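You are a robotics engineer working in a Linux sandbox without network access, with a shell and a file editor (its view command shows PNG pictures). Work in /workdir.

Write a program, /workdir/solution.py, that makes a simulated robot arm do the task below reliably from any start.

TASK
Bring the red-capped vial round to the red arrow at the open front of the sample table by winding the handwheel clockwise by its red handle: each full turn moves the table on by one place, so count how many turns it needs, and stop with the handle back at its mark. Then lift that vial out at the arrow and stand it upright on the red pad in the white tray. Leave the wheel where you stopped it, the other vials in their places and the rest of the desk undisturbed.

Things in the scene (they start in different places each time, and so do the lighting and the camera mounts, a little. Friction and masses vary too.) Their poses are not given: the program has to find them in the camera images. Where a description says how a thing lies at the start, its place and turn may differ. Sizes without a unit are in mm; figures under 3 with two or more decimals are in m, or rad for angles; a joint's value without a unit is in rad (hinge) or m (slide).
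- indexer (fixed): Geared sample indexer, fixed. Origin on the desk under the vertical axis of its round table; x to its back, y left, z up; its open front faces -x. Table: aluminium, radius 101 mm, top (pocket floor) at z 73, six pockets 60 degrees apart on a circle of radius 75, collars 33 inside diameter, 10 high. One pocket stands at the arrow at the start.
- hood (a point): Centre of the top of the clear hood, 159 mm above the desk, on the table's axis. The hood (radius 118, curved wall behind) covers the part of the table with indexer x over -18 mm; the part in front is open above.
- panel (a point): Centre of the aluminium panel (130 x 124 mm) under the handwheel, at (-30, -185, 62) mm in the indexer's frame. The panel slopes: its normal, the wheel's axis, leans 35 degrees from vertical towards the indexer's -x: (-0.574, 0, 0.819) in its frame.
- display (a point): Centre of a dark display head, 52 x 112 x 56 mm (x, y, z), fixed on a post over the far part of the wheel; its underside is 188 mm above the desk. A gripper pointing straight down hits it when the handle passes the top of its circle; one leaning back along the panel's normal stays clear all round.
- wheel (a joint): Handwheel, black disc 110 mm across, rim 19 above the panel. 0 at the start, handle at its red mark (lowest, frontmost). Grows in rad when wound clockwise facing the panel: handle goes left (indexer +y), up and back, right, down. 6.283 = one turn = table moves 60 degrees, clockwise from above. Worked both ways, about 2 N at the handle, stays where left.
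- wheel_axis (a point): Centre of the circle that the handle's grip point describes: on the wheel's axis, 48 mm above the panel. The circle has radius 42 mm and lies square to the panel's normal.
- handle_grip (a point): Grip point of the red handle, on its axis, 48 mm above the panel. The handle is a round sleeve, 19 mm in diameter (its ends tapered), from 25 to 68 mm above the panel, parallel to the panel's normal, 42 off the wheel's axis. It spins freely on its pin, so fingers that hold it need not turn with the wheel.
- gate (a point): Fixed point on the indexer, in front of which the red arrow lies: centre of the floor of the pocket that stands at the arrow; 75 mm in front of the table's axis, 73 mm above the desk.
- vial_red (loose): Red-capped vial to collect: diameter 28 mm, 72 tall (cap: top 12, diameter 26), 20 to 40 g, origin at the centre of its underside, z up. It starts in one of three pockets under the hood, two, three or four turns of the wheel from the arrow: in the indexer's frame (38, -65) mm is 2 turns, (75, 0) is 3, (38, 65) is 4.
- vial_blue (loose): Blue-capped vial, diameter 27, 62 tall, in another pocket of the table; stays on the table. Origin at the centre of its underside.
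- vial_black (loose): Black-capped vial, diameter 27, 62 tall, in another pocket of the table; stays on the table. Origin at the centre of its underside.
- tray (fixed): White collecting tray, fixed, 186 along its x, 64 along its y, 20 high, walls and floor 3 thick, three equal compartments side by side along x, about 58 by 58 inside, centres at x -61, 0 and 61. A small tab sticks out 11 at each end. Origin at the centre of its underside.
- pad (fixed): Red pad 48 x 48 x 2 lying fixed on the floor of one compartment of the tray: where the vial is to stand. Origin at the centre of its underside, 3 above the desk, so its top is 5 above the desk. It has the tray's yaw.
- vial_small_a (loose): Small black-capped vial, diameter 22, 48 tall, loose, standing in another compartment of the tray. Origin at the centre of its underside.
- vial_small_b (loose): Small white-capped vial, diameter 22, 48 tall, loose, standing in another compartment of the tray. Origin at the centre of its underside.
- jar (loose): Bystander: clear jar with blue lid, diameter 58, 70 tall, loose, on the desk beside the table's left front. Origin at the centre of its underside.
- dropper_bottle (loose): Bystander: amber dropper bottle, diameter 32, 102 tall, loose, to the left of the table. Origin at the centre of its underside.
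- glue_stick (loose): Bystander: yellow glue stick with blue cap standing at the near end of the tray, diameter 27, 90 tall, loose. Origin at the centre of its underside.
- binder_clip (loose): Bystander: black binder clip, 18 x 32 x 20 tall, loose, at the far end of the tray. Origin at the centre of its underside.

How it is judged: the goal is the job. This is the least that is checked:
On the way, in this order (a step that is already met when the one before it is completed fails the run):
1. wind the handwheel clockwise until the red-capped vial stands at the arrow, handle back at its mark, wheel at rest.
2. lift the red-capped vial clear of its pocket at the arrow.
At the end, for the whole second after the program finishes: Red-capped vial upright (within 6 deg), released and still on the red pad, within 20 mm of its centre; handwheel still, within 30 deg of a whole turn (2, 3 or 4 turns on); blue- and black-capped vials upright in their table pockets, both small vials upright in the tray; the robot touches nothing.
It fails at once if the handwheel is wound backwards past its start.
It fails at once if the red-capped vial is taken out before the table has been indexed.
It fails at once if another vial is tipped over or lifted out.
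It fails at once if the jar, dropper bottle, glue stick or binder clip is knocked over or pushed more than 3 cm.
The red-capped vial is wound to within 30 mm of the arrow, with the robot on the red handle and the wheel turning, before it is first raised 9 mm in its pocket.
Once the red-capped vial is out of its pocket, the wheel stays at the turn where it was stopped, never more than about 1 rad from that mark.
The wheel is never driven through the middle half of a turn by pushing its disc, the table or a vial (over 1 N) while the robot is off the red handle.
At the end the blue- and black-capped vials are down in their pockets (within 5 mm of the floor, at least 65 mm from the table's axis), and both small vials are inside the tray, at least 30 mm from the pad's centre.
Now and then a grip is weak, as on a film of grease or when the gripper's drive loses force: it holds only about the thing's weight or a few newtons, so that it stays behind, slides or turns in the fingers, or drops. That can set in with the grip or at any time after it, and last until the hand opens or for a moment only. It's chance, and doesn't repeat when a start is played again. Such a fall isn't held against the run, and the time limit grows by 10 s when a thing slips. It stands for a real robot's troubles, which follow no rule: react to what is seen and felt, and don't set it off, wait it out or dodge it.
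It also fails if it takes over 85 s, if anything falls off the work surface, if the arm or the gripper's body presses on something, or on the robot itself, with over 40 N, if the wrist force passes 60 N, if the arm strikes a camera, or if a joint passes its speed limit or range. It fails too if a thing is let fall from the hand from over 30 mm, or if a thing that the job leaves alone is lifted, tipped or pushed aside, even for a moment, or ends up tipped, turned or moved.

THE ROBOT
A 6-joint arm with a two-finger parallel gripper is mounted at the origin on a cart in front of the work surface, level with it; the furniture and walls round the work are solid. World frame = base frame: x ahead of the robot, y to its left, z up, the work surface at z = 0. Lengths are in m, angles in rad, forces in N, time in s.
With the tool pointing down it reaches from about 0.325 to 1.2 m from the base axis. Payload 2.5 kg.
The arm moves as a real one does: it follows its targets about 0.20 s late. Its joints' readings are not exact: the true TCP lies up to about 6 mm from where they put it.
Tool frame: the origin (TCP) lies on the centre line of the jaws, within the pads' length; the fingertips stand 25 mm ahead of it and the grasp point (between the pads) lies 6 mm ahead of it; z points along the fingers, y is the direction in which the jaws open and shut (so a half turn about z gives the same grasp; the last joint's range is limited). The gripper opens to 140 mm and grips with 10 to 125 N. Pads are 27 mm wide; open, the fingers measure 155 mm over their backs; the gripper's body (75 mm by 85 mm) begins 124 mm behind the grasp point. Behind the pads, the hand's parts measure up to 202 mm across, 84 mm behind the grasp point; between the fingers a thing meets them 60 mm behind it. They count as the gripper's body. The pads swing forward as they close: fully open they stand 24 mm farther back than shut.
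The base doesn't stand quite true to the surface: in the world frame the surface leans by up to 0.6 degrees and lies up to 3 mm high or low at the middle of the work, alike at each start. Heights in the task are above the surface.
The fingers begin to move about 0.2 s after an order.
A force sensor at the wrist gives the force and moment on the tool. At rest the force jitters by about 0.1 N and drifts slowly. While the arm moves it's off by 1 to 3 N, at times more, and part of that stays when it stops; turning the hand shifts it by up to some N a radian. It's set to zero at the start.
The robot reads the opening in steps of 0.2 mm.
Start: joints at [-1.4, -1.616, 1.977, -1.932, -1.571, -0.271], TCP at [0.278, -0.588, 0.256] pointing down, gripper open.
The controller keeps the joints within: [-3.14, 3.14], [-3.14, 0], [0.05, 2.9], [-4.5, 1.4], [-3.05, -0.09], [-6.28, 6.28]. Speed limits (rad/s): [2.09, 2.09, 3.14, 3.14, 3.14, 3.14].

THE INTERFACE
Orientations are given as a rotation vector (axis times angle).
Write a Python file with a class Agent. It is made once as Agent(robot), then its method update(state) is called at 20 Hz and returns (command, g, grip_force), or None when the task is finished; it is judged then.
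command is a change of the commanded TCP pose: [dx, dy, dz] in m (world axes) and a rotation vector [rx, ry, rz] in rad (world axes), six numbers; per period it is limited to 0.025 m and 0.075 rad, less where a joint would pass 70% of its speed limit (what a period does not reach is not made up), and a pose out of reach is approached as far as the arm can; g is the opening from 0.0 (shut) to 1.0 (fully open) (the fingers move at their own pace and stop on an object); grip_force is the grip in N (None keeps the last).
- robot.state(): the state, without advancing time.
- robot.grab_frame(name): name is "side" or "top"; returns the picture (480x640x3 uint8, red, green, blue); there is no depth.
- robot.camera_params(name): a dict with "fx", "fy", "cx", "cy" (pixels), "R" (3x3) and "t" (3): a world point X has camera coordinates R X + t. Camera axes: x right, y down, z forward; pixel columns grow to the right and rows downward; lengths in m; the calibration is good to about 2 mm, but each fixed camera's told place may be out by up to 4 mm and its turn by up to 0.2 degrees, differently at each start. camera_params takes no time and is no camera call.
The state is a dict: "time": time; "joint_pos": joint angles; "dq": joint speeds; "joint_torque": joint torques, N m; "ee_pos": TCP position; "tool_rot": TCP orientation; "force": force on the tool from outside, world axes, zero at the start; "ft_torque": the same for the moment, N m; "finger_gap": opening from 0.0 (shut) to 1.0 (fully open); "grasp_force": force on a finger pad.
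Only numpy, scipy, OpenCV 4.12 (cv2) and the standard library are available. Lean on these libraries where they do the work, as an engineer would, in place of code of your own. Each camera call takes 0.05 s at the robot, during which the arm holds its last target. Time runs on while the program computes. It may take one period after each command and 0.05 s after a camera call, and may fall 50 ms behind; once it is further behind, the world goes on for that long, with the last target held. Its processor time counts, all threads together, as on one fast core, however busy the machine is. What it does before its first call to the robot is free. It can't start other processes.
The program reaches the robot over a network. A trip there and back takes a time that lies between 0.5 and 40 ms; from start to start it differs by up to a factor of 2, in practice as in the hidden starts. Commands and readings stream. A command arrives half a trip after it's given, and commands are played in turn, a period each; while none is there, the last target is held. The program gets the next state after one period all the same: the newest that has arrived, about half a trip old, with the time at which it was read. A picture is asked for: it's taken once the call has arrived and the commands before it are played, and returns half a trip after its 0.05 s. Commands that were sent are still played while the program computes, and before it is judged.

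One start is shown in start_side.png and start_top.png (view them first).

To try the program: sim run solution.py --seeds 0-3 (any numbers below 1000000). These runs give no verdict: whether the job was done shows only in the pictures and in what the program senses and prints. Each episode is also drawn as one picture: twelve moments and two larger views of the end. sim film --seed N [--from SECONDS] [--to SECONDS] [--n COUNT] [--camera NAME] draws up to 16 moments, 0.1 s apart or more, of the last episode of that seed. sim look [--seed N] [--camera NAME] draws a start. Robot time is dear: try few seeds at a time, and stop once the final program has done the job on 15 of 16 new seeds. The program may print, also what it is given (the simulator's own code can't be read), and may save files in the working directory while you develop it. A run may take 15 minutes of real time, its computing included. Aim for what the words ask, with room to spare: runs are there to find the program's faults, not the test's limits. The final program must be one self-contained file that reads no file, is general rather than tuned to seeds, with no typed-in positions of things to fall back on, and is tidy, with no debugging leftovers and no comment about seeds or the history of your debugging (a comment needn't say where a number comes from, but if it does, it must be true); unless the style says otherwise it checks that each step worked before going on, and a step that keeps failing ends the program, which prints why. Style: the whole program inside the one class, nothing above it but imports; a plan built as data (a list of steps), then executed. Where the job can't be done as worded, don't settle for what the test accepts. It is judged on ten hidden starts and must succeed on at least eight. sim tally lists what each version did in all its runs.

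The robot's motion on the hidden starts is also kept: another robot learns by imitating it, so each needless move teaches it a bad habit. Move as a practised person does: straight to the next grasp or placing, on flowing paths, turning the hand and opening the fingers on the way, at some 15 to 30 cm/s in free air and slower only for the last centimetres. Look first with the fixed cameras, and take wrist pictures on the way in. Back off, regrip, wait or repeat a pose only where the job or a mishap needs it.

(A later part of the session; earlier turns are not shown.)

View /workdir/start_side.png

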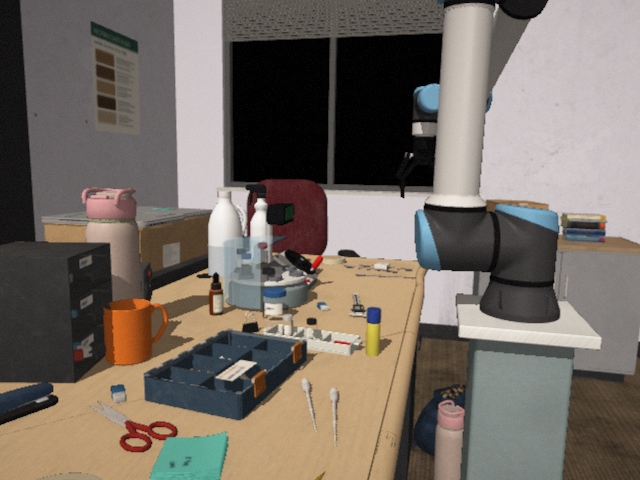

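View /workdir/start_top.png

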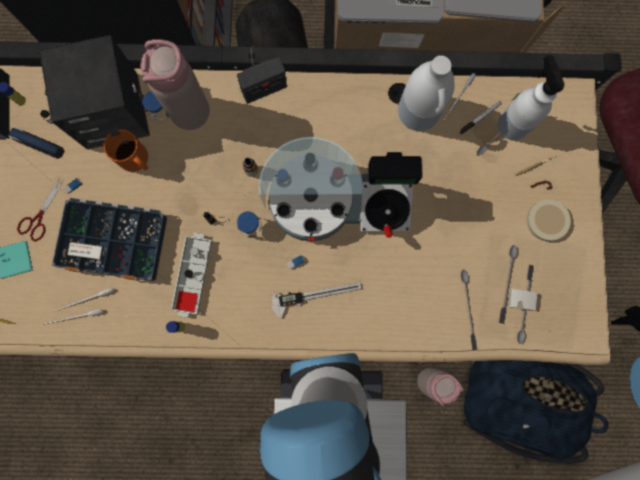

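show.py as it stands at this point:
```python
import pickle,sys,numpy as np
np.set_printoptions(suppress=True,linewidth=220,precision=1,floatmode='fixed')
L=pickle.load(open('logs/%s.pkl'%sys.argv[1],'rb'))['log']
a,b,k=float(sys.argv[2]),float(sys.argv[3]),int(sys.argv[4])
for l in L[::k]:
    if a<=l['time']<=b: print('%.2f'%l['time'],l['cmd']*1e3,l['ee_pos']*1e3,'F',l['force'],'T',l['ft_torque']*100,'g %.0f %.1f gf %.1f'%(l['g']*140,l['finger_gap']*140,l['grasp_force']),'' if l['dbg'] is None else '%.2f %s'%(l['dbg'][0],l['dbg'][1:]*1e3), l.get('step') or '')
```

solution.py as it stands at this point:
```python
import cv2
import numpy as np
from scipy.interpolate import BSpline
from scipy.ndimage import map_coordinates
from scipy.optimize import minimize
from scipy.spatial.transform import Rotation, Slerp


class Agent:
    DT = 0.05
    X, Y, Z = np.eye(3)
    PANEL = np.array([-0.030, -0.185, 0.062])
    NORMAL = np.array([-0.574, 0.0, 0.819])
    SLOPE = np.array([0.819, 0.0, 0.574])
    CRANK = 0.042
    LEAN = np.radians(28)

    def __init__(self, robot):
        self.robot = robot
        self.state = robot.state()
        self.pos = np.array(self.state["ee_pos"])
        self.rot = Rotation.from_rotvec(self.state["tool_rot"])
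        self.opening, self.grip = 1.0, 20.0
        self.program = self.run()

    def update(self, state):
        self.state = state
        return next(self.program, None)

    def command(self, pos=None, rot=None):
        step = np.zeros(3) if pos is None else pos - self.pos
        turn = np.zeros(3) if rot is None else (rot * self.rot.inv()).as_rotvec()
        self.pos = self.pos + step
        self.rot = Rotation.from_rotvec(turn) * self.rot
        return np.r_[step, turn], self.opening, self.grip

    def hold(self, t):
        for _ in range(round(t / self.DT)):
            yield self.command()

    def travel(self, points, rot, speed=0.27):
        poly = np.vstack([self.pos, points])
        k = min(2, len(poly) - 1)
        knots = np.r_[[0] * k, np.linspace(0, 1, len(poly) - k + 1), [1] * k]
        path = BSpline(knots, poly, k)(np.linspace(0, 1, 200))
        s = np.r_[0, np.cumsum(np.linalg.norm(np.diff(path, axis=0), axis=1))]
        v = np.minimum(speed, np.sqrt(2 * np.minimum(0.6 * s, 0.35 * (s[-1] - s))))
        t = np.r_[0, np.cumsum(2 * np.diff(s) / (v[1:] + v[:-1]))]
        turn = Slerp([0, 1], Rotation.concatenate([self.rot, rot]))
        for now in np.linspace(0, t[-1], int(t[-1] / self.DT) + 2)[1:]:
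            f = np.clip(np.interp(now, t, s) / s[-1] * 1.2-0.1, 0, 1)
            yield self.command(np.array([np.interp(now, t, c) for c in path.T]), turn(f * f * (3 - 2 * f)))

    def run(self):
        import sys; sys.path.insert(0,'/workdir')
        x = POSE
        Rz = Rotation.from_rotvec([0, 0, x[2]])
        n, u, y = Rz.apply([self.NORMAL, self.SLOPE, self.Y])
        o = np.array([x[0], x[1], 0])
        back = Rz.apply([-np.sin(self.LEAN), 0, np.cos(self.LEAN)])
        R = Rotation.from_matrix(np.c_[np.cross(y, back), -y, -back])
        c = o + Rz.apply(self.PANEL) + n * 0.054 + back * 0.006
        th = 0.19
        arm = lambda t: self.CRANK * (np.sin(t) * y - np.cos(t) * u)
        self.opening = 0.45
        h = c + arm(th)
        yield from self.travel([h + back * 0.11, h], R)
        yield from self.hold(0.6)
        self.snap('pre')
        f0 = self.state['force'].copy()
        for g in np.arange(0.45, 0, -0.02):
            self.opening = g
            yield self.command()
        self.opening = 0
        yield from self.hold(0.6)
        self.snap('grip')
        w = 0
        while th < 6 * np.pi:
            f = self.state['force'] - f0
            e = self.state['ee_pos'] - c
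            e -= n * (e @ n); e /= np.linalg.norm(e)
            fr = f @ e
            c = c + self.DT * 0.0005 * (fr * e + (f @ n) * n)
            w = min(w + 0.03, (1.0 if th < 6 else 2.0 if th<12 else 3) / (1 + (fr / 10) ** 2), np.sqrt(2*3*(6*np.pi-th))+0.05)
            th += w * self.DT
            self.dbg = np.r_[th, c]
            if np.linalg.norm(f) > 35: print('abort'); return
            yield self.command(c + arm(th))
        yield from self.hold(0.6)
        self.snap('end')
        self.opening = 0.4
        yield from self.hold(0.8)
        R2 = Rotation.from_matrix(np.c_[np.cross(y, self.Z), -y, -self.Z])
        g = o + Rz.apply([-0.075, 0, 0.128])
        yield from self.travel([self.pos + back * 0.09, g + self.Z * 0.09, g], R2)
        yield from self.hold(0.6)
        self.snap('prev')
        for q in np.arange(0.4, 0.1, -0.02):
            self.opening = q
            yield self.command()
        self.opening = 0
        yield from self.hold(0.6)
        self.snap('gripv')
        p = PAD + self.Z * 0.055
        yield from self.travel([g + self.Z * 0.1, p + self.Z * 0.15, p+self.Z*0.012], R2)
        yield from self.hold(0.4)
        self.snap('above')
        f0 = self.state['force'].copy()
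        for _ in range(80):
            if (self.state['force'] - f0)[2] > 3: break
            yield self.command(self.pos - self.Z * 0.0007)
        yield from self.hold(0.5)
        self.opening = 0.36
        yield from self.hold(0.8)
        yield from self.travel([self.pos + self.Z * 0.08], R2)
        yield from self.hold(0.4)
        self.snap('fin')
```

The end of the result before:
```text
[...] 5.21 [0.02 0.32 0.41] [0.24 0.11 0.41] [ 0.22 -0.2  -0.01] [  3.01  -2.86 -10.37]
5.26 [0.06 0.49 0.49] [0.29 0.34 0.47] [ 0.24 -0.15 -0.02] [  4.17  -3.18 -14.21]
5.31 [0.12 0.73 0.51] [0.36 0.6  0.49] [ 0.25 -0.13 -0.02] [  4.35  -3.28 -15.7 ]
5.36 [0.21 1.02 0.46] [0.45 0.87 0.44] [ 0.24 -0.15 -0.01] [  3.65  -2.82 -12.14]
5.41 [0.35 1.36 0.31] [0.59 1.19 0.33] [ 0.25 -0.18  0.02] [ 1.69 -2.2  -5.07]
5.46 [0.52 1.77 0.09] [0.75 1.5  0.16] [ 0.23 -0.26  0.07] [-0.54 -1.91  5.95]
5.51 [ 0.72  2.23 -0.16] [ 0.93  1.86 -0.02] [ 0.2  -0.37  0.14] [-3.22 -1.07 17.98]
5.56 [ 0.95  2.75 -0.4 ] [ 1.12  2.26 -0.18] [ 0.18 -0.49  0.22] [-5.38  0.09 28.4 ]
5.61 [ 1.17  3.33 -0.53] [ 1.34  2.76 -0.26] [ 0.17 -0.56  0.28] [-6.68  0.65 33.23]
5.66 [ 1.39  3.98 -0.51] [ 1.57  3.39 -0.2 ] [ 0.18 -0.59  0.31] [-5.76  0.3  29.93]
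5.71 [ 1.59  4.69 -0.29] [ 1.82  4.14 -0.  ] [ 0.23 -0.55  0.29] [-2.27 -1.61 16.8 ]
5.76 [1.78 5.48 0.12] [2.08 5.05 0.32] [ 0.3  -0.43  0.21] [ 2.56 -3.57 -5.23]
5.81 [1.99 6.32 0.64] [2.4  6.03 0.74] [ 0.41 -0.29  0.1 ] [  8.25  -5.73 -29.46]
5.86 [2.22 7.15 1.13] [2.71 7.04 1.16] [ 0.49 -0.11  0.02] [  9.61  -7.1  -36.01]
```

```bash
cd /workdir; python3 - <<'E'
s=open('solution.py').read()
a=s.index("        for g in np.arange(0.45, 0");b=s.index("        yield from self.hold(0.6)\n        self.snap('end')")
s=s[:a]+'''        self.grip=10
        touch=None
        for i in range(26):
            self.opening = max(0,self.opening-0.025)
            if touch is None and self.state['grasp_force']>0.2: touch=self.state['finger_gap']*.14+.0015
            yield self.command()
        th=np.arcsin((touch-.018)/2/.042); print(th)
        c=self.pos-arm(th)
        self.snap('grip')
        w = 0
        wr=np.zeros(3); wn=np.zeros(3)
        while th < 6 * np.pi:
            f = self.state['force'] - f0
            e = self.state['ee_pos'] - c
            a=np.arctan2(e@y,-e@u)
            fr = f @ arm(a)/.042
            ph=np.array([1,np.cos(a),np.sin(a)])
            wr+=self.DT*0.00006*fr*ph*[.5,1,1]
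            wn+=self.DT*0.00002*(f@n)*ph
            w = min(w + 0.08, (1.5 if th < 6 else 2.5 if th<12 else 3.1) / (1 + (fr / 20) ** 2), np.sqrt(2*3*(6*np.pi-th))+0.05)
            th += w * self.DT
            self.dbg = np.r_[a, wr,wn,fr/1e3,f@n/1e3,f@arm(a+np.pi/2)/42]
            if np.linalg.norm(f) > 45: print('abort'); return
            ph=np.array([1,np.cos(th),np.sin(th)])
            yield self.command(c + arm(th)*(np.hypot(1-.0049*w*w,.15*w)+wr@ph/.042)+n*(wn@ph))
'''+s[b:]
open('solution.py','w').write(s)
E
(echo "import numpy as np; POSE=[0.629,-0.112,-0.193]; PAD=np.array([.411,.354,.005])"; cat solution.py devtail.py) > dev.py; sim run dev.py --seeds 0; python3 show.py 8344 4 40 3
```

```text
seed 0: ran (27.78 s)
  peaks (forces smoothed over 0.04 s; joint_speed as a share of its limit): {'wrist_N': 24.97, 'joint_speed': 0.42}
  printed:
    0.3153182511975875
    log 8344
seed 0 drawn, picture: /workdir/pics/film_14_0.png
1 run
4.03 [ 499.3 -267.1   87.8] [ 499.3 -267.3   88.1] F [-4.0 -0.3  3.6] T [  7.1 141.6  -9.3] g 0 18.2 gf 10.0  
4.17 [ 499.3 -267.1   87.8] [ 499.3 -267.3   88.1] F [-4.0 -0.3  3.6] T [  8.3 142.1  -8.9] g 0 18.2 gf 10.0  
4.33 [ 499.3 -266.9   87.9] [ 499.3 -267.3   88.1] F [-4.0 -0.3  3.5] T [  6.6 141.7  -8.3] g 0 18.2 gf 10.0 0.31 [ 0.0  0.0  0.0  0.0  0.0  0.0  0.1  5.1 -0.6] 
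4.61 [ 500.0 -265.6   88.2] [ 499.3 -267.3   88.1] F [-4.1 -0.9  3.2] T [-11.8 150.5 -19.0] g 0 18.2 gf 10.0 0.31 [ 0.0  0.0  0.0  0.0  0.0  0.0  0.1  4.8 -1.2] 
4.76 [ 501.4 -263.0   88.8] [ 499.6 -266.7   88.2] F [-3.9 -1.7  2.3] T [-26.3 157.1 -27.0] g 0 18.2 gf 9.9 0.33 [ 0.0  0.0  0.0  0.0  0.0  0.0  0.0  4.0 -2.0] 
4.91 [ 503.8 -259.3   90.0] [ 500.5 -265.0   88.6] F [-3.1 -1.9  1.8] T [-32.7 154.3 -30.0] g 0 18.2 gf 9.9 0.38 [-0.0 -0.0 -0.0  0.0  0.0  0.0 -0.4  3.1 -1.9] 
5.06 [ 507.5 -254.9   92.0] [ 502.2 -262.1   89.4] F [-3.3 -2.4  1.1] T [-37.8 157.1 -34.6] g 0 18.2 gf 9.9 0.46 [-0.0 -0.0 -0.0  0.1  0.0  0.0 -0.3  2.5 -2.5] 
5.21 [ 512.7 -250.2   95.0] [ 504.9 -258.2   90.8] F [-3.8 -2.7  1.1] T [-39.3 170.8 -35.7] g 0 18.2 gf 9.9 0.58 [-0.0 -0.0 -0.0  0.1  0.1  0.0 -0.6  2.8 -3.0] 
5.36 [ 519.7 -246.2   99.2] [ 509.1 -253.8   93.0] F [-4.7 -1.5  1.9] T [-30.6 192.8 -34.2] g 0 18.2 gf 9.9 0.73 [-0.0 -0.0 -0.0  0.1  0.1  0.0 -0.0  4.1 -2.4] 
5.51 [ 527.5 -244.0  104.3] [ 514.7 -249.4   96.3] F [-6.2 -1.5  2.6] T [-10.0 221.4 -25.8] g 0 18.2 gf 10.0 0.92 [-0.0 -0.0 -0.0  0.1  0.1  0.0 -0.2  5.5 -3.2] 
5.66 [ 535.3 -244.0  109.7] [ 521.8 -245.9  100.7] F [-7.1  1.2  3.7] T [ 43.3 248.7  -0.3] g 0 18.2 gf 10.2 1.13 [ 0.0  0.0  0.0  0.1  0.1  0.1  1.6  7.2 -2.5] 
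5.81 [ 542.8 -246.1  115.2] [ 529.4 -244.3  105.7] F [-7.7  2.8  4.8] T [ 98.0 252.3  26.8] g 0 18.2 gf 10.3 1.35 [ 0.0  0.0  0.0  0.1  0.1  0.1  2.4  8.5 -2.6] 
5.96 [ 549.5 -250.1  120.4] [ 537.1 -244.7  111.1] F [-7.0  4.5  5.5] T [144.4 229.4  54.8] g 0 18.2 gf 10.4 1.58 [ 0.0  0.0  0.0  0.2  0.1  0.1  3.6  8.9 -2.4] 
6.11 [ 555.1 -255.6  125.0] [ 544.4 -247.2  116.4] F [-6.1  5.8  5.2] T [176.8 187.3  77.1] g 0 18.2 gf 10.3 1.80 [ 0.0  0.0  0.1  0.2  0.1  0.1  4.5  8.4 -3.1] 
6.26 [ 559.5 -262.7  129.0] [ 550.8 -251.5  121.5] F [-5.1  5.1  4.8] T [184.3 139.0  84.5] g 0 18.2 gf 10.2 2.02 [ 0.1 -0.0  0.1  0.2  0.1  0.2  3.5  7.4 -3.2] 
6.41 [ 562.5 -270.8  132.2] [ 556.2 -257.5  126.0] F [-2.6  5.2  3.7] T [175.5  93.4  84.7] g 0 18.2 gf 10.1 2.24 [ 0.1 -0.0  0.1  0.2  0.1  0.2  4.1  5.1 -3.1] 
6.56 [ 564.0 -279.9  134.4] [ 560.3 -264.8  129.8] F [-2.7  3.4  3.0] T [151.0  75.5  75.1] g 0 18.2 gf 10.0 2.46 [ 0.1 -0.0  0.2  0.2  0.1  0.2  2.0  4.4 -2.7] 
6.71 [ 563.7 -289.1  135.4] [ 562.9 -273.2  132.7] F [0.1 3.8 3.3] T [129.2  64.0  64.2] g 0 18.2 gf 10.0 2.67 [ 0.1 -0.1  0.2  0.2  0.1  0.2  3.9  3.1 -2.8] 
6.86 [ 561.7 -298.4  135.2] [ 563.8 -282.3  134.6] F [-0.3  2.8  3.2] T [110.6  63.1  54.1] g 0 18.2 gf 9.9 2.89 [ 0.1 -0.1  0.2  0.3  0.0  0.2  2.7  3.1 -2.7] 
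7.01 [ 558.1 -307.1  133.9] [ 563.1 -291.6  135.3] F [-1.3  2.4  2.9] T [98.4 74.8 45.9] g 0 18.2 gf 10.0 3.11 [ 0.1 -0.1  0.2  0.3  0.0  0.2  1.2  3.4 -2.7] 
7.16 [ 552.9 -314.8  131.4] [ 560.6 -300.6  134.8] F [-1.2  3.4  4.1] T [95.1 84.0 43.6] g 0 18.2 gf 10.0 -2.95 [ 0.1 -0.1  0.2  0.3  0.0  0.2  1.0  4.4 -3.9] 
7.31 [ 546.6 -321.0  127.8] [ 556.6 -309.0  133.2] F [-1.5  2.5  3.1] T [94.2 86.6 42.6] g 0 18.2 gf 10.0 -2.72 [ 0.1 -0.1  0.2  0.3  0.0  0.2 -0.2  3.7 -2.9] 
7.46 [ 539.3 -325.4  123.4] [ 551.1 -316.2  130.4] F [-1.6  3.1  3.1] T [92.1 80.9 42.6] g 0 18.2 gf 10.0 -2.50 [ 0.1 -0.1  0.2  0.3 -0.0  0.2 -1.3  3.8 -3.1] 
7.61 [ 531.6 -327.9  118.4] [ 544.6 -321.9  126.6] F [-1.2  2.4  2.4] T [93.5 72.2 44.0] g 0 18.2 gf 10.0 -2.28 [ 0.1 -0.1  0.2  0.3 -0.0  0.2 -1.5  2.9 -2.4] 
7.76 [ 523.8 -328.2  113.1] [ 537.3 -325.8  122.1] F [-0.7  2.5  3.0] T [87.4 57.9 41.5] g 0 18.2 gf 9.9 -2.05 [ 0.1 -0.1  0.2  0.3 -0.0  0.2 -1.8  3.2 -2.7] 
7.91 [ 516.2 -326.5  107.7] [ 529.6 -327.7  117.1] F [0.3 2.7 2.6] T [75.3 40.3 36.9] g 0 18.2 gf 9.9 -1.83 [ 0.1 -0.1  0.2  0.3 -0.0  0.2 -2.6  2.3 -2.9] 
8.06 [ 509.3 -322.8  102.5] [ 521.9 -327.4  111.8] F [1.5 1.4 0.7] T [57.5 23.8 29.3] g 0 18.2 gf 9.8 -1.61 [ 0.1 -0.1  0.2  0.3 -0.0  0.2 -2.1 -0.1 -2.3] 
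8.21 [ 503.3 -317.3   97.6] [ 514.6 -325.2  106.4] F [1.5 0.8 0.3] T [40.4  6.7 22.1] g 0 18.2 gf 9.7 -1.38 [ 0.1 -0.1  0.3  0.3 -0.0  0.2 -2.0 -0.5 -1.7] 
8.36 [ 498.6 -310.3   93.4] [ 508.0 -321.1  101.4] F [ 2.9 -2.0 -1.1] T [10.6  3.6  7.0] g 0 18.2 gf 9.7 -1.16 [ 0.1 -0.1  0.3  0.3 -0.0  0.2 -0.4 -2.7 -2.9] 
8.51 [ 495.4 -302.0   90.1] [ 502.4 -315.2   96.8] F [ 3.2 -0.5 -2.1] T [-13.9   8.2  -7.3] g 0 18.2 gf 9.8 -0.94 [ 0.1 -0.1  0.3  0.3 -0.0  0.2 -1.9 -3.5 -1.4] 
8.66 [ 493.8 -292.9   87.8] [ 498.1 -307.9   92.8] F [ 3.6 -3.4 -3.3] T [-30.6  13.8 -16.4] g 0 18.2 gf 9.8 -0.71 [ 0.1 -0.1  0.3  0.3 -0.0  0.2 -0.4 -5.1 -3.1] 
8.81 [ 493.9 -282.9   86.6] [ 495.3 -299.5   89.8] F [ 3.5 -2.7 -3.7] T [-50.2  31.5 -28.2] g 0 18.2 gf 9.8 -0.49 [ 0.1 -0.1  0.3  0.3 -0.0  0.2 -1.1 -5.3 -2.2] 
8.96 [ 496.3 -271.6   86.8] [ 494.2 -290.3   87.8] F [ 2.6 -4.1 -2.9] T [-63.5  30.7 -35.2] g 0 18.2 gf 9.8 -0.26 [ 0.1 -0.1  0.3  0.3 -0.1  0.2 -1.0 -4.3 -3.4] 
9.11 [ 502.0 -259.9   89.1] [ 495.1 -279.9   87.0] F [ 2.4 -4.2 -3.4] T [-84.4  34.9 -47.4] g 0 18.2 gf 9.8 -0.01 [ 0.1 -0.1  0.3  0.3 -0.1  0.2 -1.5 -4.6 -3.1] 
9.26 [ 511.5 -249.6   94.3] [ 498.5 -268.6   87.9] F [ 3.1 -4.9 -3.7] T [-108.8   48.7  -60.1] g 0 18.2 gf 9.8 0.28 [ 0.0 -0.2  0.3  0.2 -0.1  0.2 -2.9 -5.3 -3.0] 
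9.41 [ 524.0 -243.5  102.1] [ 505.3 -257.6   91.1] F [ 1.5 -5.6 -3.5] T [-131.7   83.7  -77.0] g 0 18.2 gf 9.8 0.59 [ 0.0 -0.2  0.3  0.2 -0.1  0.2 -3.4 -4.3 -3.3] 
9.56 [ 537.1 -243.0  111.1] [ 515.4 -248.8   96.8] F [ 0.3 -4.8 -5.0] T [-111.6  154.6  -71.9] g 0 18.2 gf 9.9 0.94 [ 0.0 -0.2  0.3  0.2 -0.1  0.2 -2.8 -4.7 -3.3] 
9.71 [ 549.3 -248.4  120.2] [ 527.5 -244.4  104.5] F [-3.6 -2.3 -3.6] T [-39.1 223.9 -40.4] g 0 18.2 gf 10.1 1.30 [ 0.0 -0.2  0.2  0.2 -0.1  0.2 -1.3 -1.1 -4.2] 
9.86 [ 558.8 -259.1  128.2] [ 540.0 -245.4  113.2] F [-5.4  1.3 -0.6] T [ 70.9 239.8  15.5] g 0 18.2 gf 10.4 1.66 [ 0.0 -0.2  0.2  0.2 -0.1  0.2  0.4  2.7 -4.1] 
10.01 [ 564.1 -273.4  133.8] [ 551.3 -251.8  121.9] F [-3.8  4.8 -1.6] T [140.2 182.6  58.6] g 0 18.2 gf 10.5 2.03 [ 0.0 -0.2  0.3  0.2 -0.1  0.2  2.3  1.4 -5.5] 
10.16 [ 564.5 -289.2  136.1] [ 559.6 -263.2  129.1] F [-1.3  5.3 -1.1] T [154.5 110.8  72.5] g 0 18.2 gf 10.4 2.41 [ 0.0 -0.2  0.3  0.2 -0.1  0.2  2.5  0.4 -5.2] 
10.31 [ 560.1 -304.8  135.1] [ 563.5 -277.6  133.8] F [0.2 3.0 0.1] T [137.1  77.2  66.3] g 0 18.2 gf 10.4 2.78 [ 0.0 -0.2  0.3  0.2 -0.1  0.2  1.8  0.3 -3.1] 
10.46 [ 551.4 -317.8  130.8] [ 562.8 -293.3  135.4] F [-0.4  3.6  0.9] T [123.4  82.4  58.7] g 0 18.2 gf 10.5 -3.13 [ 0.0 -0.2  0.3  0.2 -0.1  0.2  0.4  1.4 -4.0] 
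10.61 [ 539.5 -326.4  123.7] [ 557.2 -307.9  133.5] F [-1.2  2.4  2.9] T [124.2  88.3  58.8] g 0 18.2 gf 10.7 -2.76 [ 0.0 -0.3  0.3  0.2 -0.1  0.2  0.1  3.3 -2.9] 
10.76 [ 526.2 -329.3  114.9] [ 547.8 -319.5  128.5] F [-2.6  2.6  5.1] T [127.6  78.1  61.4] g 0 18.2 gf 10.8 -2.38 [ 0.0 -0.3  0.3  0.2 -0.1  0.2 -0.9  5.9 -2.7] 
10.91 [ 513.4 -326.2  105.6] [ 535.7 -326.3  121.0] F [-0.2  3.1  3.9] T [142.7  53.3  71.4] g 0 18.2 gf 10.8 -2.01 [ 0.0 -0.2  0.3  0.3 -0.1  0.2 -2.2  3.7 -3.7] 
11.06 [ 503.0 -317.9   97.3] [ 522.9 -327.6  112.4] F [1.1 2.9 3.8] T [105.2   5.6  57.3] g 0 18.2 gf 10.7 -1.63 [ 0.0 -0.2  0.3  0.3 -0.2  0.1 -3.4  2.8 -3.6] 
11.21 [ 495.8 -305.4   90.7] [ 511.1 -323.3  103.7] F [1.6 0.9 0.8] T [ 27.5 -12.8  17.4] g 0 18.2 gf 10.4 -1.27 [ 0.0 -0.2  0.3  0.3 -0.2  0.1 -2.4 -0.1 -1.8] 
11.36 [ 492.8 -289.5   86.5] [ 501.7 -314.1   96.0] F [ 1.5 -3.3 -0.2] T [-50.6  26.0 -27.5] g 0 18.2 gf 10.3 -0.90 [ 0.0 -0.2  0.3  0.3 -0.2  0.1  0.4 -1.3 -3.4] 
11.51 [ 495.5 -271.3   86.0] [ 495.8 -300.9   90.2] F [ 0.2 -4.0 -2.3] T [-86.8  89.5 -52.9] g 0 18.2 gf 10.3 -0.52 [ 0.0 -0.2  0.3  0.3 -0.2  0.2  1.4 -2.4 -3.1] 
11.66 [ 505.2 -254.3   90.5] [ 494.5 -284.5   87.1] F [-1.8 -4.7  0.4] T [-90.3 138.6 -60.0] g 0 18.2 gf 10.4 -0.12 [ 0.0 -0.2  0.3  0.3 -0.2  0.2  0.2  0.8 -4.4] 
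11.81 [ 520.2 -243.7   99.5] [ 499.4 -267.1   88.1] F [-3.1 -4.4  0.5] T [-100.0  146.0  -65.2] g 0 18.2 gf 10.5 0.32 [ 0.0 -0.2  0.3  0.3 -0.2  0.2 -0.7  1.7 -4.3] 
11.96 [ 537.1 -242.1  111.0] [ 510.2 -252.6   93.7] F [-1.5 -4.4 -2.1] T [-103.0  176.1  -69.6] g 0 18.2 gf 10.4 0.77 [ 0.0 -0.2  0.3  0.3 -0.2  0.2 -2.2 -1.4 -3.5] 
12.11 [ 552.3 -249.7  122.6] [ 525.0 -244.9  102.9] F [-3.6 -2.4 -2.7] T [-46.7 235.5 -46.0] g 0 18.2 gf 10.3 1.23 [-0.0 -0.2  0.3  0.3 -0.2  0.1 -1.3 -0.4 -3.8] 
12.26 [ 562.5 -265.1  131.7] [ 540.7 -245.6  113.8] F [-4.4  2.8 -2.5] T [ 62.9 248.1   9.1] g 0 18.2 gf 10.4 1.69 [-0.0 -0.2  0.3  0.3 -0.2  0.1  1.9  0.7 -4.8] 
12.41 [ 565.6 -284.7  136.4] [ 554.2 -254.8  124.3] F [-3.0  5.1 -1.6] T [152.3 175.1  64.7] g 0 18.2 gf 10.4 2.15 [ 0.0 -0.3  0.3  0.3 -0.2  0.2  2.3  0.9 -5.5] 
12.56 [ 561.0 -304.4  135.8] [ 562.3 -270.8  132.1] F [ 0.1  5.7 -0.9] T [155.4 104.2  73.1] g 0 18.2 gf 10.4 2.61 [ 0.0 -0.3  0.4  0.3 -0.2  0.2  2.7 -0.2 -5.5] 
12.71 [ 549.7 -320.5  130.0] [ 563.3 -289.9  135.3] F [0.4 2.6 0.1] T [137.7  72.9  67.3] g 0 18.2 gf 10.4 3.07 [ 0.0 -0.3  0.4  0.3 -0.2  0.2  1.0  0.1 -3.1] 
12.86 [ 533.9 -329.1  120.3] [ 557.0 -308.2  133.4] F [-1.1  3.4  1.7] T [135.3  76.6  65.5] g 0 18.2 gf 10.6 -2.75 [ 0.0 -0.3  0.4  0.3 -0.2  0.2 -1.0  2.4 -3.5] 
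13.01 [ 517.2 -328.7  108.6] [ 544.8 -321.8  126.7] F [-0.5  2.5  3.5] T [140.1  56.8  69.6] g 0 18.2 gf 10.8 -2.28 [ 0.0 -0.3  0.4  0.3 -0.2  0.1 -0.8  3.5 -3.4] 
13.16 [ 504.2 -319.8   98.4] [ 529.2 -327.7  116.8] F [0.9 3.6 4.2] T [141.9  11.7  75.8] g 0 18.2 gf 10.7 -1.82 [ 0.0 -0.3  0.4  0.3 -0.2  0.1 -3.3  3.4 -4.4] 
13.31 [ 497.0 -307.7   91.9] [ 514.2 -325.0  106.1] F [ 2.5 -0.2  1.0] T [ 31.5 -16.6  20.2] g 0 18.2 gf 10.5 -1.37 [-0.0 -0.3  0.4  0.3 -0.2  0.1 -1.5 -0.5 -3.2] 
13.46 [ 494.3 -296.3   88.4] [ 503.2 -316.1   97.4] F [ 0.9 -3.0  0.0] T [-77.8  58.7 -45.2] g 0 18.2 gf 10.3 -0.97 [-0.0 -0.3  0.4  0.3 -0.2  0.1  0.7 -0.8 -3.0] 
13.61 [ 494.0 -287.3   87.1] [ 497.0 -304.8   91.6] F [-1.8 -3.8 -1.7] T [-91.5 145.2 -59.9] g 0 18.2 gf 10.4 -0.63 [ 0.0 -0.3  0.4  0.3 -0.2  0.1  2.9 -0.8 -2.2] 
13.76 [ 494.8 -281.4   86.8] [ 494.7 -294.5   88.6] F [-3.0 -3.1 -0.2] T [-67.1 179.1 -51.8] g 0 18.2 gf 10.5 -0.36 [ 0.0 -0.2  0.4  0.3 -0.2  0.1  2.2  1.2 -2.5] 
13.91 [ 495.2 -279.5   86.9] [ 494.5 -286.4   87.3] F [-3.4 -2.4  0.7] T [-42.4 162.9 -36.5] g 0 18.2 gf 10.6 -0.22 [ 0.0 -0.2  0.4  0.3 -0.2  0.1  1.9  2.5 -1.9] 
14.06 [ 495.2 -279.5   86.9] [ 494.9 -281.6   87.0] F [-1.9 -1.0  0.5] T [-29.4 133.6 -26.9] g 0 18.2 gf 10.5 -0.22 [ 0.0 -0.2  0.4  0.3 -0.2  0.1  1.9  2.5 -1.9] 
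14.21 [ 495.2 -279.5   86.9] [ 495.1 -280.1   87.0] F [-1.1 -1.7  0.2] T [-27.1 113.5 -24.7] g 0 18.2 gf 10.5 -0.22 [ 0.0 -0.2  0.4  0.3 -0.2  0.1  1.9  2.5 -1.9] 
14.36 [ 495.2 -279.5   86.9] [ 495.2 -279.8   87.0] F [-0.6 -1.9 -0.2] T [-29.8  97.9 -23.8] g 0 18.2 gf 10.4 -0.22 [ 0.0 -0.2  0.4  0.3 -0.2  0.1  1.9  2.5 -1.9] 
14.51 [ 495.2 -279.5   86.9] [ 495.2 -279.7   87.0] F [-0.5 -1.8 -0.1] T [-29.5  97.4 -24.0] g 56 18.2 gf 10.4 -0.22 [ 0.0 -0.2  0.4  0.3 -0.2  0.1  1.9  2.5 -1.9] 
14.79 [ 495.2 -279.5   86.9] [ 495.2 -279.7   87.0] F [-0.5 -2.0 -0.2] T [-30.0  97.4 -22.8] g 56 18.2 gf 10.4 -0.22 [ 0.0 -0.2  0.4  0.3 -0.2  0.1  1.9  2.5 -1.9] 
14.94 [ 495.2 -279.5   86.9] [ 495.2 -279.5   86.9] F [-1.0 -0.4 -0.4] T [ 20.2 113.6   1.3] g 56 36.3 gf 0.0 -0.22 [ 0.0 -0.2  0.4  0.3 -0.2  0.1  1.9  2.5 -1.9] 
15.09 [ 495.2 -279.5   86.9] [ 495.2 -279.5   86.9] F [-1.0 -0.2 -0.4] T [ 19.6 113.8   1.0] g 56 55.9 gf 0.0 -0.22 [ 0.0 -0.2  0.4  0.3 -0.2  0.1  1.9  2.5 -1.9] 
15.24 [ 495.2 -279.5   86.9] [ 495.2 -279.5   86.9] F [-0.8 -0.2 -0.4] T [ 19.2 112.7   0.7] g 56 55.9 gf 0.0 -0.22 [ 0.0 -0.2  0.4  0.3 -0.2  0.1  1.9  2.5 -1.9] 
15.39 [ 495.2 -279.5   86.9] [ 495.2 -279.5   86.9] F [-0.9 -0.3 -0.4] T [ 19.3 113.0  -0.9] g 56 55.9 gf 0.0 -0.22 [ 0.0 -0.2  0.4  0.3 -0.2  0.1  1.9  2.5 -1.9] 
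15.54 [ 492.1 -278.7   92.8] [ 495.1 -279.5   86.9] F [-0.9 -0.4 -0.5] T [ 20.4 113.5   0.5] g 56 55.9 gf 0.0 -0.22 [ 0.0 -0.2  0.4  0.3 -0.2  0.1  1.9  2.5 -1.9] 
15.69 [ 484.2 -274.8  111.0] [ 493.9 -279.2   89.0] F [-0.0 -0.5 -1.4] T [ 19.4 113.0   0.3] g 56 55.9 gf 0.0 -0.22 [ 0.0 -0.2  0.4  0.3 -0.2  0.1  1.9  2.5 -1.9] 
15.84 [ 476.9 -261.2  140.6] [ 489.2 -277.3   99.3] F [-0.2 -0.0 -1.4] T [ 16.2 117.4  -1.6] g 56 55.9 gf 0.0 -0.22 [ 0.0 -0.2  0.4  0.3 -0.2  0.1  1.9  2.5 -1.9] 
15.99 [ 481.0 -233.4  169.1] [ 482.1 -270.3  120.5] F [-2.3 -1.0 -0.7] T [  9.8 127.7  -5.6] g 56 55.9 gf 0.0 -0.22 [ 0.0 -0.2  0.4  0.3 -0.2  0.1  1.9  2.5 -1.9] 
16.14 [ 495.7 -200.3  186.8] [ 480.1 -252.2  148.1] F [-1.1 -0.7 -0.7] T [  7.7 115.9  -5.4] g 56 55.9 gf 0.0 -0.22 [ 0.0 -0.2  0.4  0.3 -0.2  0.1  1.9  2.5 -1.9] 
16.29 [ 515.2 -166.3  196.5] [ 487.8 -224.0  171.5] F [-0.6 -2.3  0.3] T [ 9.6 92.2 -0.8] g 56 55.9 gf 0.0 -0.22 [ 0.0 -0.2  0.4  0.3 -0.2  0.1  1.9  2.5 -1.9] 
16.44 [ 535.0 -132.4  195.5] [ 502.9 -191.5  187.3] F [-3.3 -2.1  0.4] T [ 6.2 61.8 -0.3] g 56 55.9 gf 0.0 -0.22 [ 0.0 -0.2  0.4  0.3 -0.2  0.1  1.9  2.5 -1.9] 
16.59 [ 548.7 -109.1  178.1] [ 521.8 -157.8  194.7] F [-1.6 -0.4  0.2] T [ 6.8 28.6  2.2] g 56 55.9 gf 0.0 -0.22 [ 0.0 -0.2  0.4  0.3 -0.2  0.1  1.9  2.5 -1.9] 
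16.74 [ 553.9 -100.2  155.7] [ 539.0 -128.0  188.8] F [0.1 1.4 1.0] T [13.4  2.1  1.5] g 56 55.9 gf 0.0 -0.22 [ 0.0 -0.2  0.4  0.3 -0.2  0.1  1.9  2.5 -1.9] 
16.89 [555.2 -98.0 138.9] [ 549.4 -109.4  170.9] F [1.3 0.2 0.4] T [ 9.9 -4.9  0.6] g 56 55.9 gf 0.0 -0.22 [ 0.0 -0.2  0.4  0.3 -0.2  0.1  1.9  2.5 -1.9] 
17.04 [555.4 -97.6 129.8] [ 553.6 -101.2  151.5] F [-0.5 -0.6  0.6] T [ 6.2 -0.5  0.3] g 56 55.9 gf 0.0 -0.22 [ 0.0 -0.2  0.4  0.3 -0.2  0.1  1.9  2.5 -1.9] 
17.19 [555.4 -97.6 128.0] [554.9 -98.5 137.3] F [-0.6 -0.4 -0.7] T [2.2 2.9 1.0] g 56 55.9 gf 0.0 -0.22 [ 0.0 -0.2  0.4  0.3 -0.2  0.1  1.9  2.5 -1.9] 
17.34 [555.4 -97.6 128.0] [555.2 -97.8 130.5] F [-1.0 -0.4 -0.8] T [-1.8  3.6  1.1] g 56 55.9 gf 0.0 -0.22 [ 0.0 -0.2  0.4  0.3 -0.2  0.1  1.9  2.5 -1.9] 
17.49 [555.4 -97.6 128.0] [555.3 -97.6 128.5] F [-1.0 -0.5 -0.4] T [-1.5  4.1  0.8] g 56 55.9 gf 0.0 -0.22 [ 0.0 -0.2  0.4  0.3 -0.2  0.1  1.9  2.5 -1.9] 
17.64 [555.4 -97.6 128.0] [555.4 -97.6 128.1] F [-1.1 -0.5 -0.4] T [-3.3  3.0  0.6] g 56 55.9 gf 0.0 -0.22 [ 0.0 -0.2  0.4  0.3 -0.2  0.1  1.9  2.5 -1.9] 
17.79 [555.4 -97.6 128.0] [555.4 -97.6 128.0] F [-1.3 -0.5 -0.3] T [-2.0  4.7  0.1] g 56 55.9 gf 0.0 -0.22 [ 0.0 -0.2  0.4  0.3 -0.2  0.1  1.9  2.5 -1.9] 
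18.07 [555.4 -97.6 128.0] [555.4 -97.6 128.0] F [-1.2 -0.4 -0.2] T [-1.9  4.7  0.3] g 48 55.9 gf 0.0 -0.22 [ 0.0 -0.2  0.4  0.3 -0.2  0.1  1.9  2.5 -1.9] 
18.23 [555.4 -97.6 128.0] [555.4 -97.6 128.0] F [-1.3 -0.6 -0.3] T [-2.3  3.8  0.7] g 39 53.6 gf 0.0 -0.22 [ 0.0 -0.2  0.4  0.3 -0.2  0.1  1.9  2.5 -1.9] 
18.38 [555.4 -97.6 128.0] [555.4 -97.6 128.0] F [-1.3 -0.4 -0.2] T [-2.6  4.1  1.0] g 31 45.1 gf 0.0 -0.22 [ 0.0 -0.2  0.4  0.3 -0.2  0.1  1.9  2.5 -1.9] 
18.52 [555.4 -97.6 128.0] [555.4 -97.6 128.0] F [-1.2 -0.4 -0.2] T [-1.0  3.9  1.2] g 22 36.8 gf 0.0 -0.22 [ 0.0 -0.2  0.4  0.3 -0.2  0.1  1.9  2.5 -1.9] 
18.68 [555.4 -97.6 128.0] [555.4 -97.6 128.0] F [-1.4 -2.3  1.1] T [-73.2  15.3   0.6] g 14 28.3 gf 1.4 -0.22 [ 0.0 -0.2  0.4  0.3 -0.2  0.1  1.9  2.5 -1.9] 
18.82 [555.4 -97.6 128.0] [555.4 -97.8 128.1] F [-1.9 -2.9  0.0] T [-94.4  27.3   1.4] g 0 27.4 gf 10.6 -0.22 [ 0.0 -0.2  0.4  0.3 -0.2  0.1  1.9  2.5 -1.9] 
18.98 [555.4 -97.6 128.0] [555.4 -97.8 128.1] F [-2.0 -2.9 -0.0] T [-93.8  27.6   0.8] g 0 27.4 gf 10.6 -0.22 [ 0.0 -0.2  0.4  0.3 -0.2  0.1  1.9  2.5 -1.9] 
19.12 [555.4 -97.6 128.0] [555.4 -97.8 128.1] F [-1.8 -2.9  0.1] T [-94.5  27.9   1.8] g 0 27.4 gf 10.6 -0.22 [ 0.0 -0.2  0.4  0.3 -0.2  0.1  1.9  2.5 -1.9] 
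19.27 [555.4 -97.6 128.0] [555.4 -97.8 128.1] F [-1.9 -2.8  0.0] T [-94.5  28.2   1.5] g 0 27.4 gf 10.6 -0.22 [ 0.0 -0.2  0.4  0.3 -0.2  0.1  1.9  2.5 -1.9] 
19.56 [555.3 -97.4 134.6] [555.4 -97.8 128.1] F [-1.7 -3.0 -0.6] T [-96.0  25.2   0.9] g 0 27.4 gf 10.5 -0.22 [ 0.0 -0.2  0.4  0.3 -0.2  0.1  1.9  2.5 -1.9] 
19.71 [554.0 -93.3 153.6] [555.2 -97.7 130.4] F [-1.7 -3.1 -1.3] T [-103.6   22.1    1.3] g 0 27.4 gf 10.6 -0.22 [ 0.0 -0.2  0.4  0.3 -0.2  0.1  1.9  2.5 -1.9] 
19.86 [548.3 -75.5 180.0] [554.7 -96.0 141.3] F [-1.4 -1.4 -2.1] T [-7.4  1.3  1.0] g 0 27.4 gf 9.9 -0.22 [ 0.0 -0.2  0.4  0.3 -0.2  0.1  1.9  2.5 -1.9] 
20.01 [537.9 -42.9 200.0] [552.1 -86.9 162.1] F [-0.4 -1.2 -1.3] T [-18.6  -2.3   1.2] g 0 27.4 gf 9.9 -0.22 [ 0.0 -0.2  0.4  0.3 -0.2  0.1  1.9  2.5 -1.9] 
20.16 [526.3  -6.5 211.1] [545.3 -64.1 185.2] F [-0.9 -2.9  0.7] T [-12.1  -0.5  -0.2] g 0 27.4 gf 9.9 -0.22 [ 0.0 -0.2  0.4  0.3 -0.2  0.1  1.9  2.5 -1.9] 
20.31 [514.3  31.0 216.9] [535.2 -31.8 202.0] F [-0.3  0.4 -0.6] T [-6.0  1.7  0.6] g 0 27.4 gf 9.9 -0.22 [ 0.0 -0.2  0.4  0.3 -0.2  0.1  1.9  2.5 -1.9] 
20.46 [502.2  68.9 219.4] [523.7   4.4 211.9] F [-1.7 -0.0 -0.1] T [-2.2  2.8  2.3] g 0 27.4 gf 9.9 -0.22 [ 0.0 -0.2  0.4  0.3 -0.2  0.1  1.9  2.5 -1.9] 
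20.61 [490.0 106.8 219.6] [511.7  41.8 217.0] F [ 0.4 -0.1 -1.1] T [-1.6  3.0  0.4] g 0 27.4 gf 9.9 -0.22 [ 0.0 -0.2  0.4  0.3 -0.2  0.1  1.9  2.5 -1.9] 
20.76 [477.9 144.7 218.1] [499.6  79.6 219.1] F [-2.3 -0.3 -2.5] T [-0.7  3.3  1.2] g 0 27.4 gf 9.9 -0.22 [ 0.0 -0.2  0.4  0.3 -0.2  0.1  1.9  2.5 -1.9] 
20.91 [465.8 182.5 214.5] [487.6 117.5 219.0] F [-0.9 -1.1 -1.4] T [-0.4  4.2  1.0] g 0 27.4 gf 9.9 -0.22 [ 0.0 -0.2  0.4  0.3 -0.2  0.1  1.9  2.5 -1.9] 
21.06 [453.9 220.0 208.1] [475.5 155.3 216.9] F [-1.2 -1.2 -0.3] T [-1.2  4.2  1.1] g 0 27.4 gf 9.9 -0.22 [ 0.0 -0.2  0.4  0.3 -0.2  0.1  1.9  2.5 -1.9] 
21.21 [442.2 256.6 197.6] [463.5 192.9 212.4] F [-0.1 -1.3  1.2] T [-0.4  2.4  0.7] g 0 27.4 gf 9.9 -0.22 [ 0.0 -0.2  0.4  0.3 -0.2  0.1  1.9  2.5 -1.9] 
21.36 [431.1 291.3 181.6] [451.6 230.0 204.8] F [-1.3  0.2  1.5] T [ 0.5  3.4 -0.0] g 0 27.4 gf 9.9 -0.22 [ 0.0 -0.2  0.4  0.3 -0.2  0.1  1.9  2.5 -1.9] 
21.51 [421.4 321.5 158.1] [440.2 265.9 192.7] F [-1.9  0.4 -0.9] T [2.4 5.5 1.5] g 0 27.4 gf 9.9 -0.22 [ 0.0 -0.2  0.4  0.3 -0.2  0.1  1.9  2.5 -1.9] 
21.66 [415.2 341.0 130.8] [429.6 299.1 174.4] F [-1.6  1.6 -0.4] T [7.1 5.3 0.7] g 0 27.4 gf 9.9 -0.22 [ 0.0 -0.2  0.4  0.3 -0.2  0.1  1.9  2.5 -1.9] 
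21.81 [412.2 350.1 106.0] [421.0 325.5 150.0] F [-0.6  1.2 -0.3] T [10.0  6.7  1.2] g 0 27.4 gf 9.9 -0.22 [ 0.0 -0.2  0.4  0.3 -0.2  0.1  1.9  2.5 -1.9] 
21.96 [411.2 353.3  87.2] [415.4 341.9 124.0] F [-0.8  1.7 -0.3] T [8.6 6.5 0.8] g 0 27.4 gf 9.9 -0.22 [ 0.0 -0.2  0.4  0.3 -0.2  0.1  1.9  2.5 -1.9] 
22.11 [411.0 353.9  75.9] [412.6 349.8 101.5] F [-0.7 -0.4 -0.2] T [3.5 5.4 0.9] g 0 27.4 gf 9.9 -0.22 [ 0.0 -0.2  0.4  0.3 -0.2  0.1  1.9  2.5 -1.9] 
22.26 [411.0 354.0  72.0] [411.4 352.8  85.1] F [-1.6 -0.2 -0.1] T [2.0 4.2 0.7] g 0 27.4 gf 9.9 -0.22 [ 0.0 -0.2  0.4  0.3 -0.2  0.1  1.9  2.5 -1.9] 
22.41 [411.0 354.0  72.0] [411.0 353.7  76.1] F [-1.1  0.0 -0.8] T [-0.8  2.3  0.8] g 0 27.4 gf 9.9 -0.22 [ 0.0 -0.2  0.4  0.3 -0.2  0.1  1.9  2.5 -1.9] 
22.56 [411.0 354.0  72.0] [410.9 353.9  72.9] F [-0.9 -0.3 -0.3] T [-1.7  3.2  1.0] g 0 27.4 gf 9.9 -0.22 [ 0.0 -0.2  0.4  0.3 -0.2  0.1  1.9  2.5 -1.9] 
22.71 [411.0 354.0  71.3] [411.0 354.0  72.2] F [-0.7 -0.2 -0.3] T [-0.7  2.3  0.2] g 0 27.4 gf 9.9 -0.22 [ 0.0 -0.2  0.4  0.3 -0.2  0.1  1.9  2.5 -1.9] 
22.99 [411.0 354.0  69.2] [411.0 354.0  71.8] F [-1.2 -0.0 -0.2] T [-1.5  2.7  1.2] g 0 27.4 gf 9.9 -0.22 [ 0.0 -0.2  0.4  0.3 -0.2  0.1  1.9  2.5 -1.9] 
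23.14 [411.0 354.0  67.1] [411.0 354.0  70.5] F [-1.0 -0.1 -0.1] T [-0.8  2.6  0.6] g 0 27.4 gf 9.9 -0.22 [ 0.0 -0.2  0.4  0.3 -0.2  0.1  1.9  2.5 -1.9] 
23.29 [411.0 354.0  65.0] [411.0 354.0  68.6] F [-1.1  0.1 -0.0] T [0.1 4.1 1.4] g 0 27.4 gf 9.9 -0.22 [ 0.0 -0.2  0.4  0.3 -0.2  0.1  1.9  2.5 -1.9] 
23.44 [411.0 354.0  62.9] [411.0 354.0  66.5] F [-1.2  0.2 -0.2] T [-0.9  3.4  0.6] g 0 27.4 gf 9.9 -0.22 [ 0.0 -0.2  0.4  0.3 -0.2  0.1  1.9  2.5 -1.9] 
23.59 [411.0 354.0  60.8] [411.0 354.0  64.4] F [-0.3 -0.2 -0.0] T [-2.0  1.8  0.0] g 0 27.4 gf 9.9 -0.22 [ 0.0 -0.2  0.4  0.3 -0.2  0.1  1.9  2.5 -1.9] 
23.74 [411.0 354.0  59.4] [411.0 354.0  62.3] F [-2.3  0.1  8.7] T [ 6.1 33.3  0.1] g 0 27.4 gf 11.0 -0.22 [ 0.0 -0.2  0.4  0.3 -0.2  0.1  1.9  2.5 -1.9] 
23.89 [411.0 354.0  59.4] [412.3 354.5  61.6] F [-3.0 -1.5 22.3] T [-68.0  81.5  -0.1] g 0 27.4 gf 11.7 -0.22 [ 0.0 -0.2  0.4  0.3 -0.2  0.1  1.9  2.5 -1.9] 
24.04 [411.0 354.0  59.4] [412.5 354.6  61.0] F [-2.8 -1.3 22.6] T [-67.7  69.1   0.0] g 0 27.4 gf 11.8 -0.22 [ 0.0 -0.2  0.4  0.3 -0.2  0.1  1.9  2.5 -1.9] 
24.19 [411.0 354.0  59.4] [412.6 354.6  60.9] F [-3.0 -1.5 24.1] T [-70.0  81.6   0.3] g 0 27.4 gf 12.0 -0.22 [ 0.0 -0.2  0.4  0.3 -0.2  0.1  1.9  2.5 -1.9] 
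24.34 [411.0 354.0  59.4] [412.6 354.6  60.9] F [-3.2 -1.8 24.6] T [-74.1  87.6  -0.1] g 50 27.4 gf 12.1 -0.22 [ 0.0 -0.2  0.4  0.3 -0.2  0.1  1.9  2.5 -1.9] 
24.49 [411.0 354.0  59.4] [412.2 354.4  60.5] F [-1.5 -0.7 -0.6] T [-4.0  8.0  1.0] g 50 33.3 gf 0.0 -0.22 [ 0.0 -0.2  0.4  0.3 -0.2  0.1  1.9  2.5 -1.9] 
24.64 [411.0 354.0  59.4] [411.0 354.0  59.4] F [-1.0  0.3  0.0] T [0.4 3.7 1.2] g 50 50.4 gf 0.0 -0.22 [ 0.0 -0.2  0.4  0.3 -0.2  0.1  1.9  2.5 -1.9] 
24.79 [411.0 354.0  59.4] [411.0 354.0  59.4] F [-1.1  0.1  0.1] T [-0.0  2.7  1.4] g 50 50.4 gf 0.0 -0.22 [ 0.0 -0.2  0.4  0.3 -0.2  0.1  1.9  2.5 -1.9] 
24.94 [411.0 354.0  59.4] [411.0 354.0  59.4] F [-1.0  0.2  0.0] T [0.8 4.0 0.6] g 50 50.4 gf 0.0 -0.22 [ 0.0 -0.2  0.4  0.3 -0.2  0.1  1.9  2.5 -1.9] 
25.09 [411.0 354.0  62.1] [411.0 354.0  59.4] F [-1.0  0.3  0.0] T [0.0 3.3 1.6] g 50 50.4 gf 0.0 -0.22 [ 0.0 -0.2  0.4  0.3 -0.2  0.1  1.9  2.5 -1.9] 
25.24 [411.0 354.0  76.2] [410.9 354.0  60.2] F [-0.8 -0.6 -0.3] T [-0.7  3.2  1.6] g 50 50.4 gf 0.0 -0.22 [ 0.0 -0.2  0.4  0.3 -0.2  0.1  1.9  2.5 -1.9] 
25.39 [411.0 354.0 100.3] [410.8 353.9  67.2] F [-1.3 -0.2 -0.8] T [-1.5  1.9  0.2] g 50 50.4 gf 0.0 -0.22 [ 0.0 -0.2  0.4  0.3 -0.2  0.1  1.9  2.5 -1.9] 
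25.54 [411.0 354.0 120.2] [411.0 354.0  84.3] F [-0.3 -0.7 -1.1] T [-1.5  3.9  0.3] g 50 50.4 gf 0.0 -0.22 [ 0.0 -0.2  0.4  0.3 -0.2  0.1  1.9  2.5 -1.9] 
25.69 [411.0 354.0 133.1] [411.3 354.1 105.6] F [-2.7 -0.2  0.6] T [-1.7  3.3  1.1] g 50 50.4 gf 0.0 -0.22 [ 0.0 -0.2  0.4  0.3 -0.2  0.1  1.9  2.5 -1.9] 
25.84 [411.0 354.0 139.0] [411.3 354.1 122.9] F [-0.8 -0.6  0.7] T [-1.0  2.9  0.7] g 50 50.4 gf 0.0 -0.22 [ 0.0 -0.2  0.4  0.3 -0.2  0.1  1.9  2.5 -1.9] 
25.99 [411.0 354.0 139.4] [411.2 354.1 133.7] F [-1.7 -0.2  0.9] T [-1.0  3.7  1.9] g 50 50.4 gf 0.0 -0.22 [ 0.0 -0.2  0.4  0.3 -0.2  0.1  1.9  2.5 -1.9] 
26.14 [411.0 354.0 139.4] [411.1 354.1 138.1] F [-0.6 -0.4 -0.3] T [-2.7  3.5  0.7] g 50 50.4 gf 0.0 -0.22 [ 0.0 -0.2  0.4  0.3 -0.2  0.1  1.9  2.5 -1.9] 
26.29 [411.0 354.0 139.4] [411.1 354.0 139.2] F [-1.1 -0.2 -0.3] T [-2.6  3.0  0.0] g 50 50.4 gf 0.0 -0.22 [ 0.0 -0.2  0.4  0.3 -0.2  0.1  1.9  2.5 -1.9]
```

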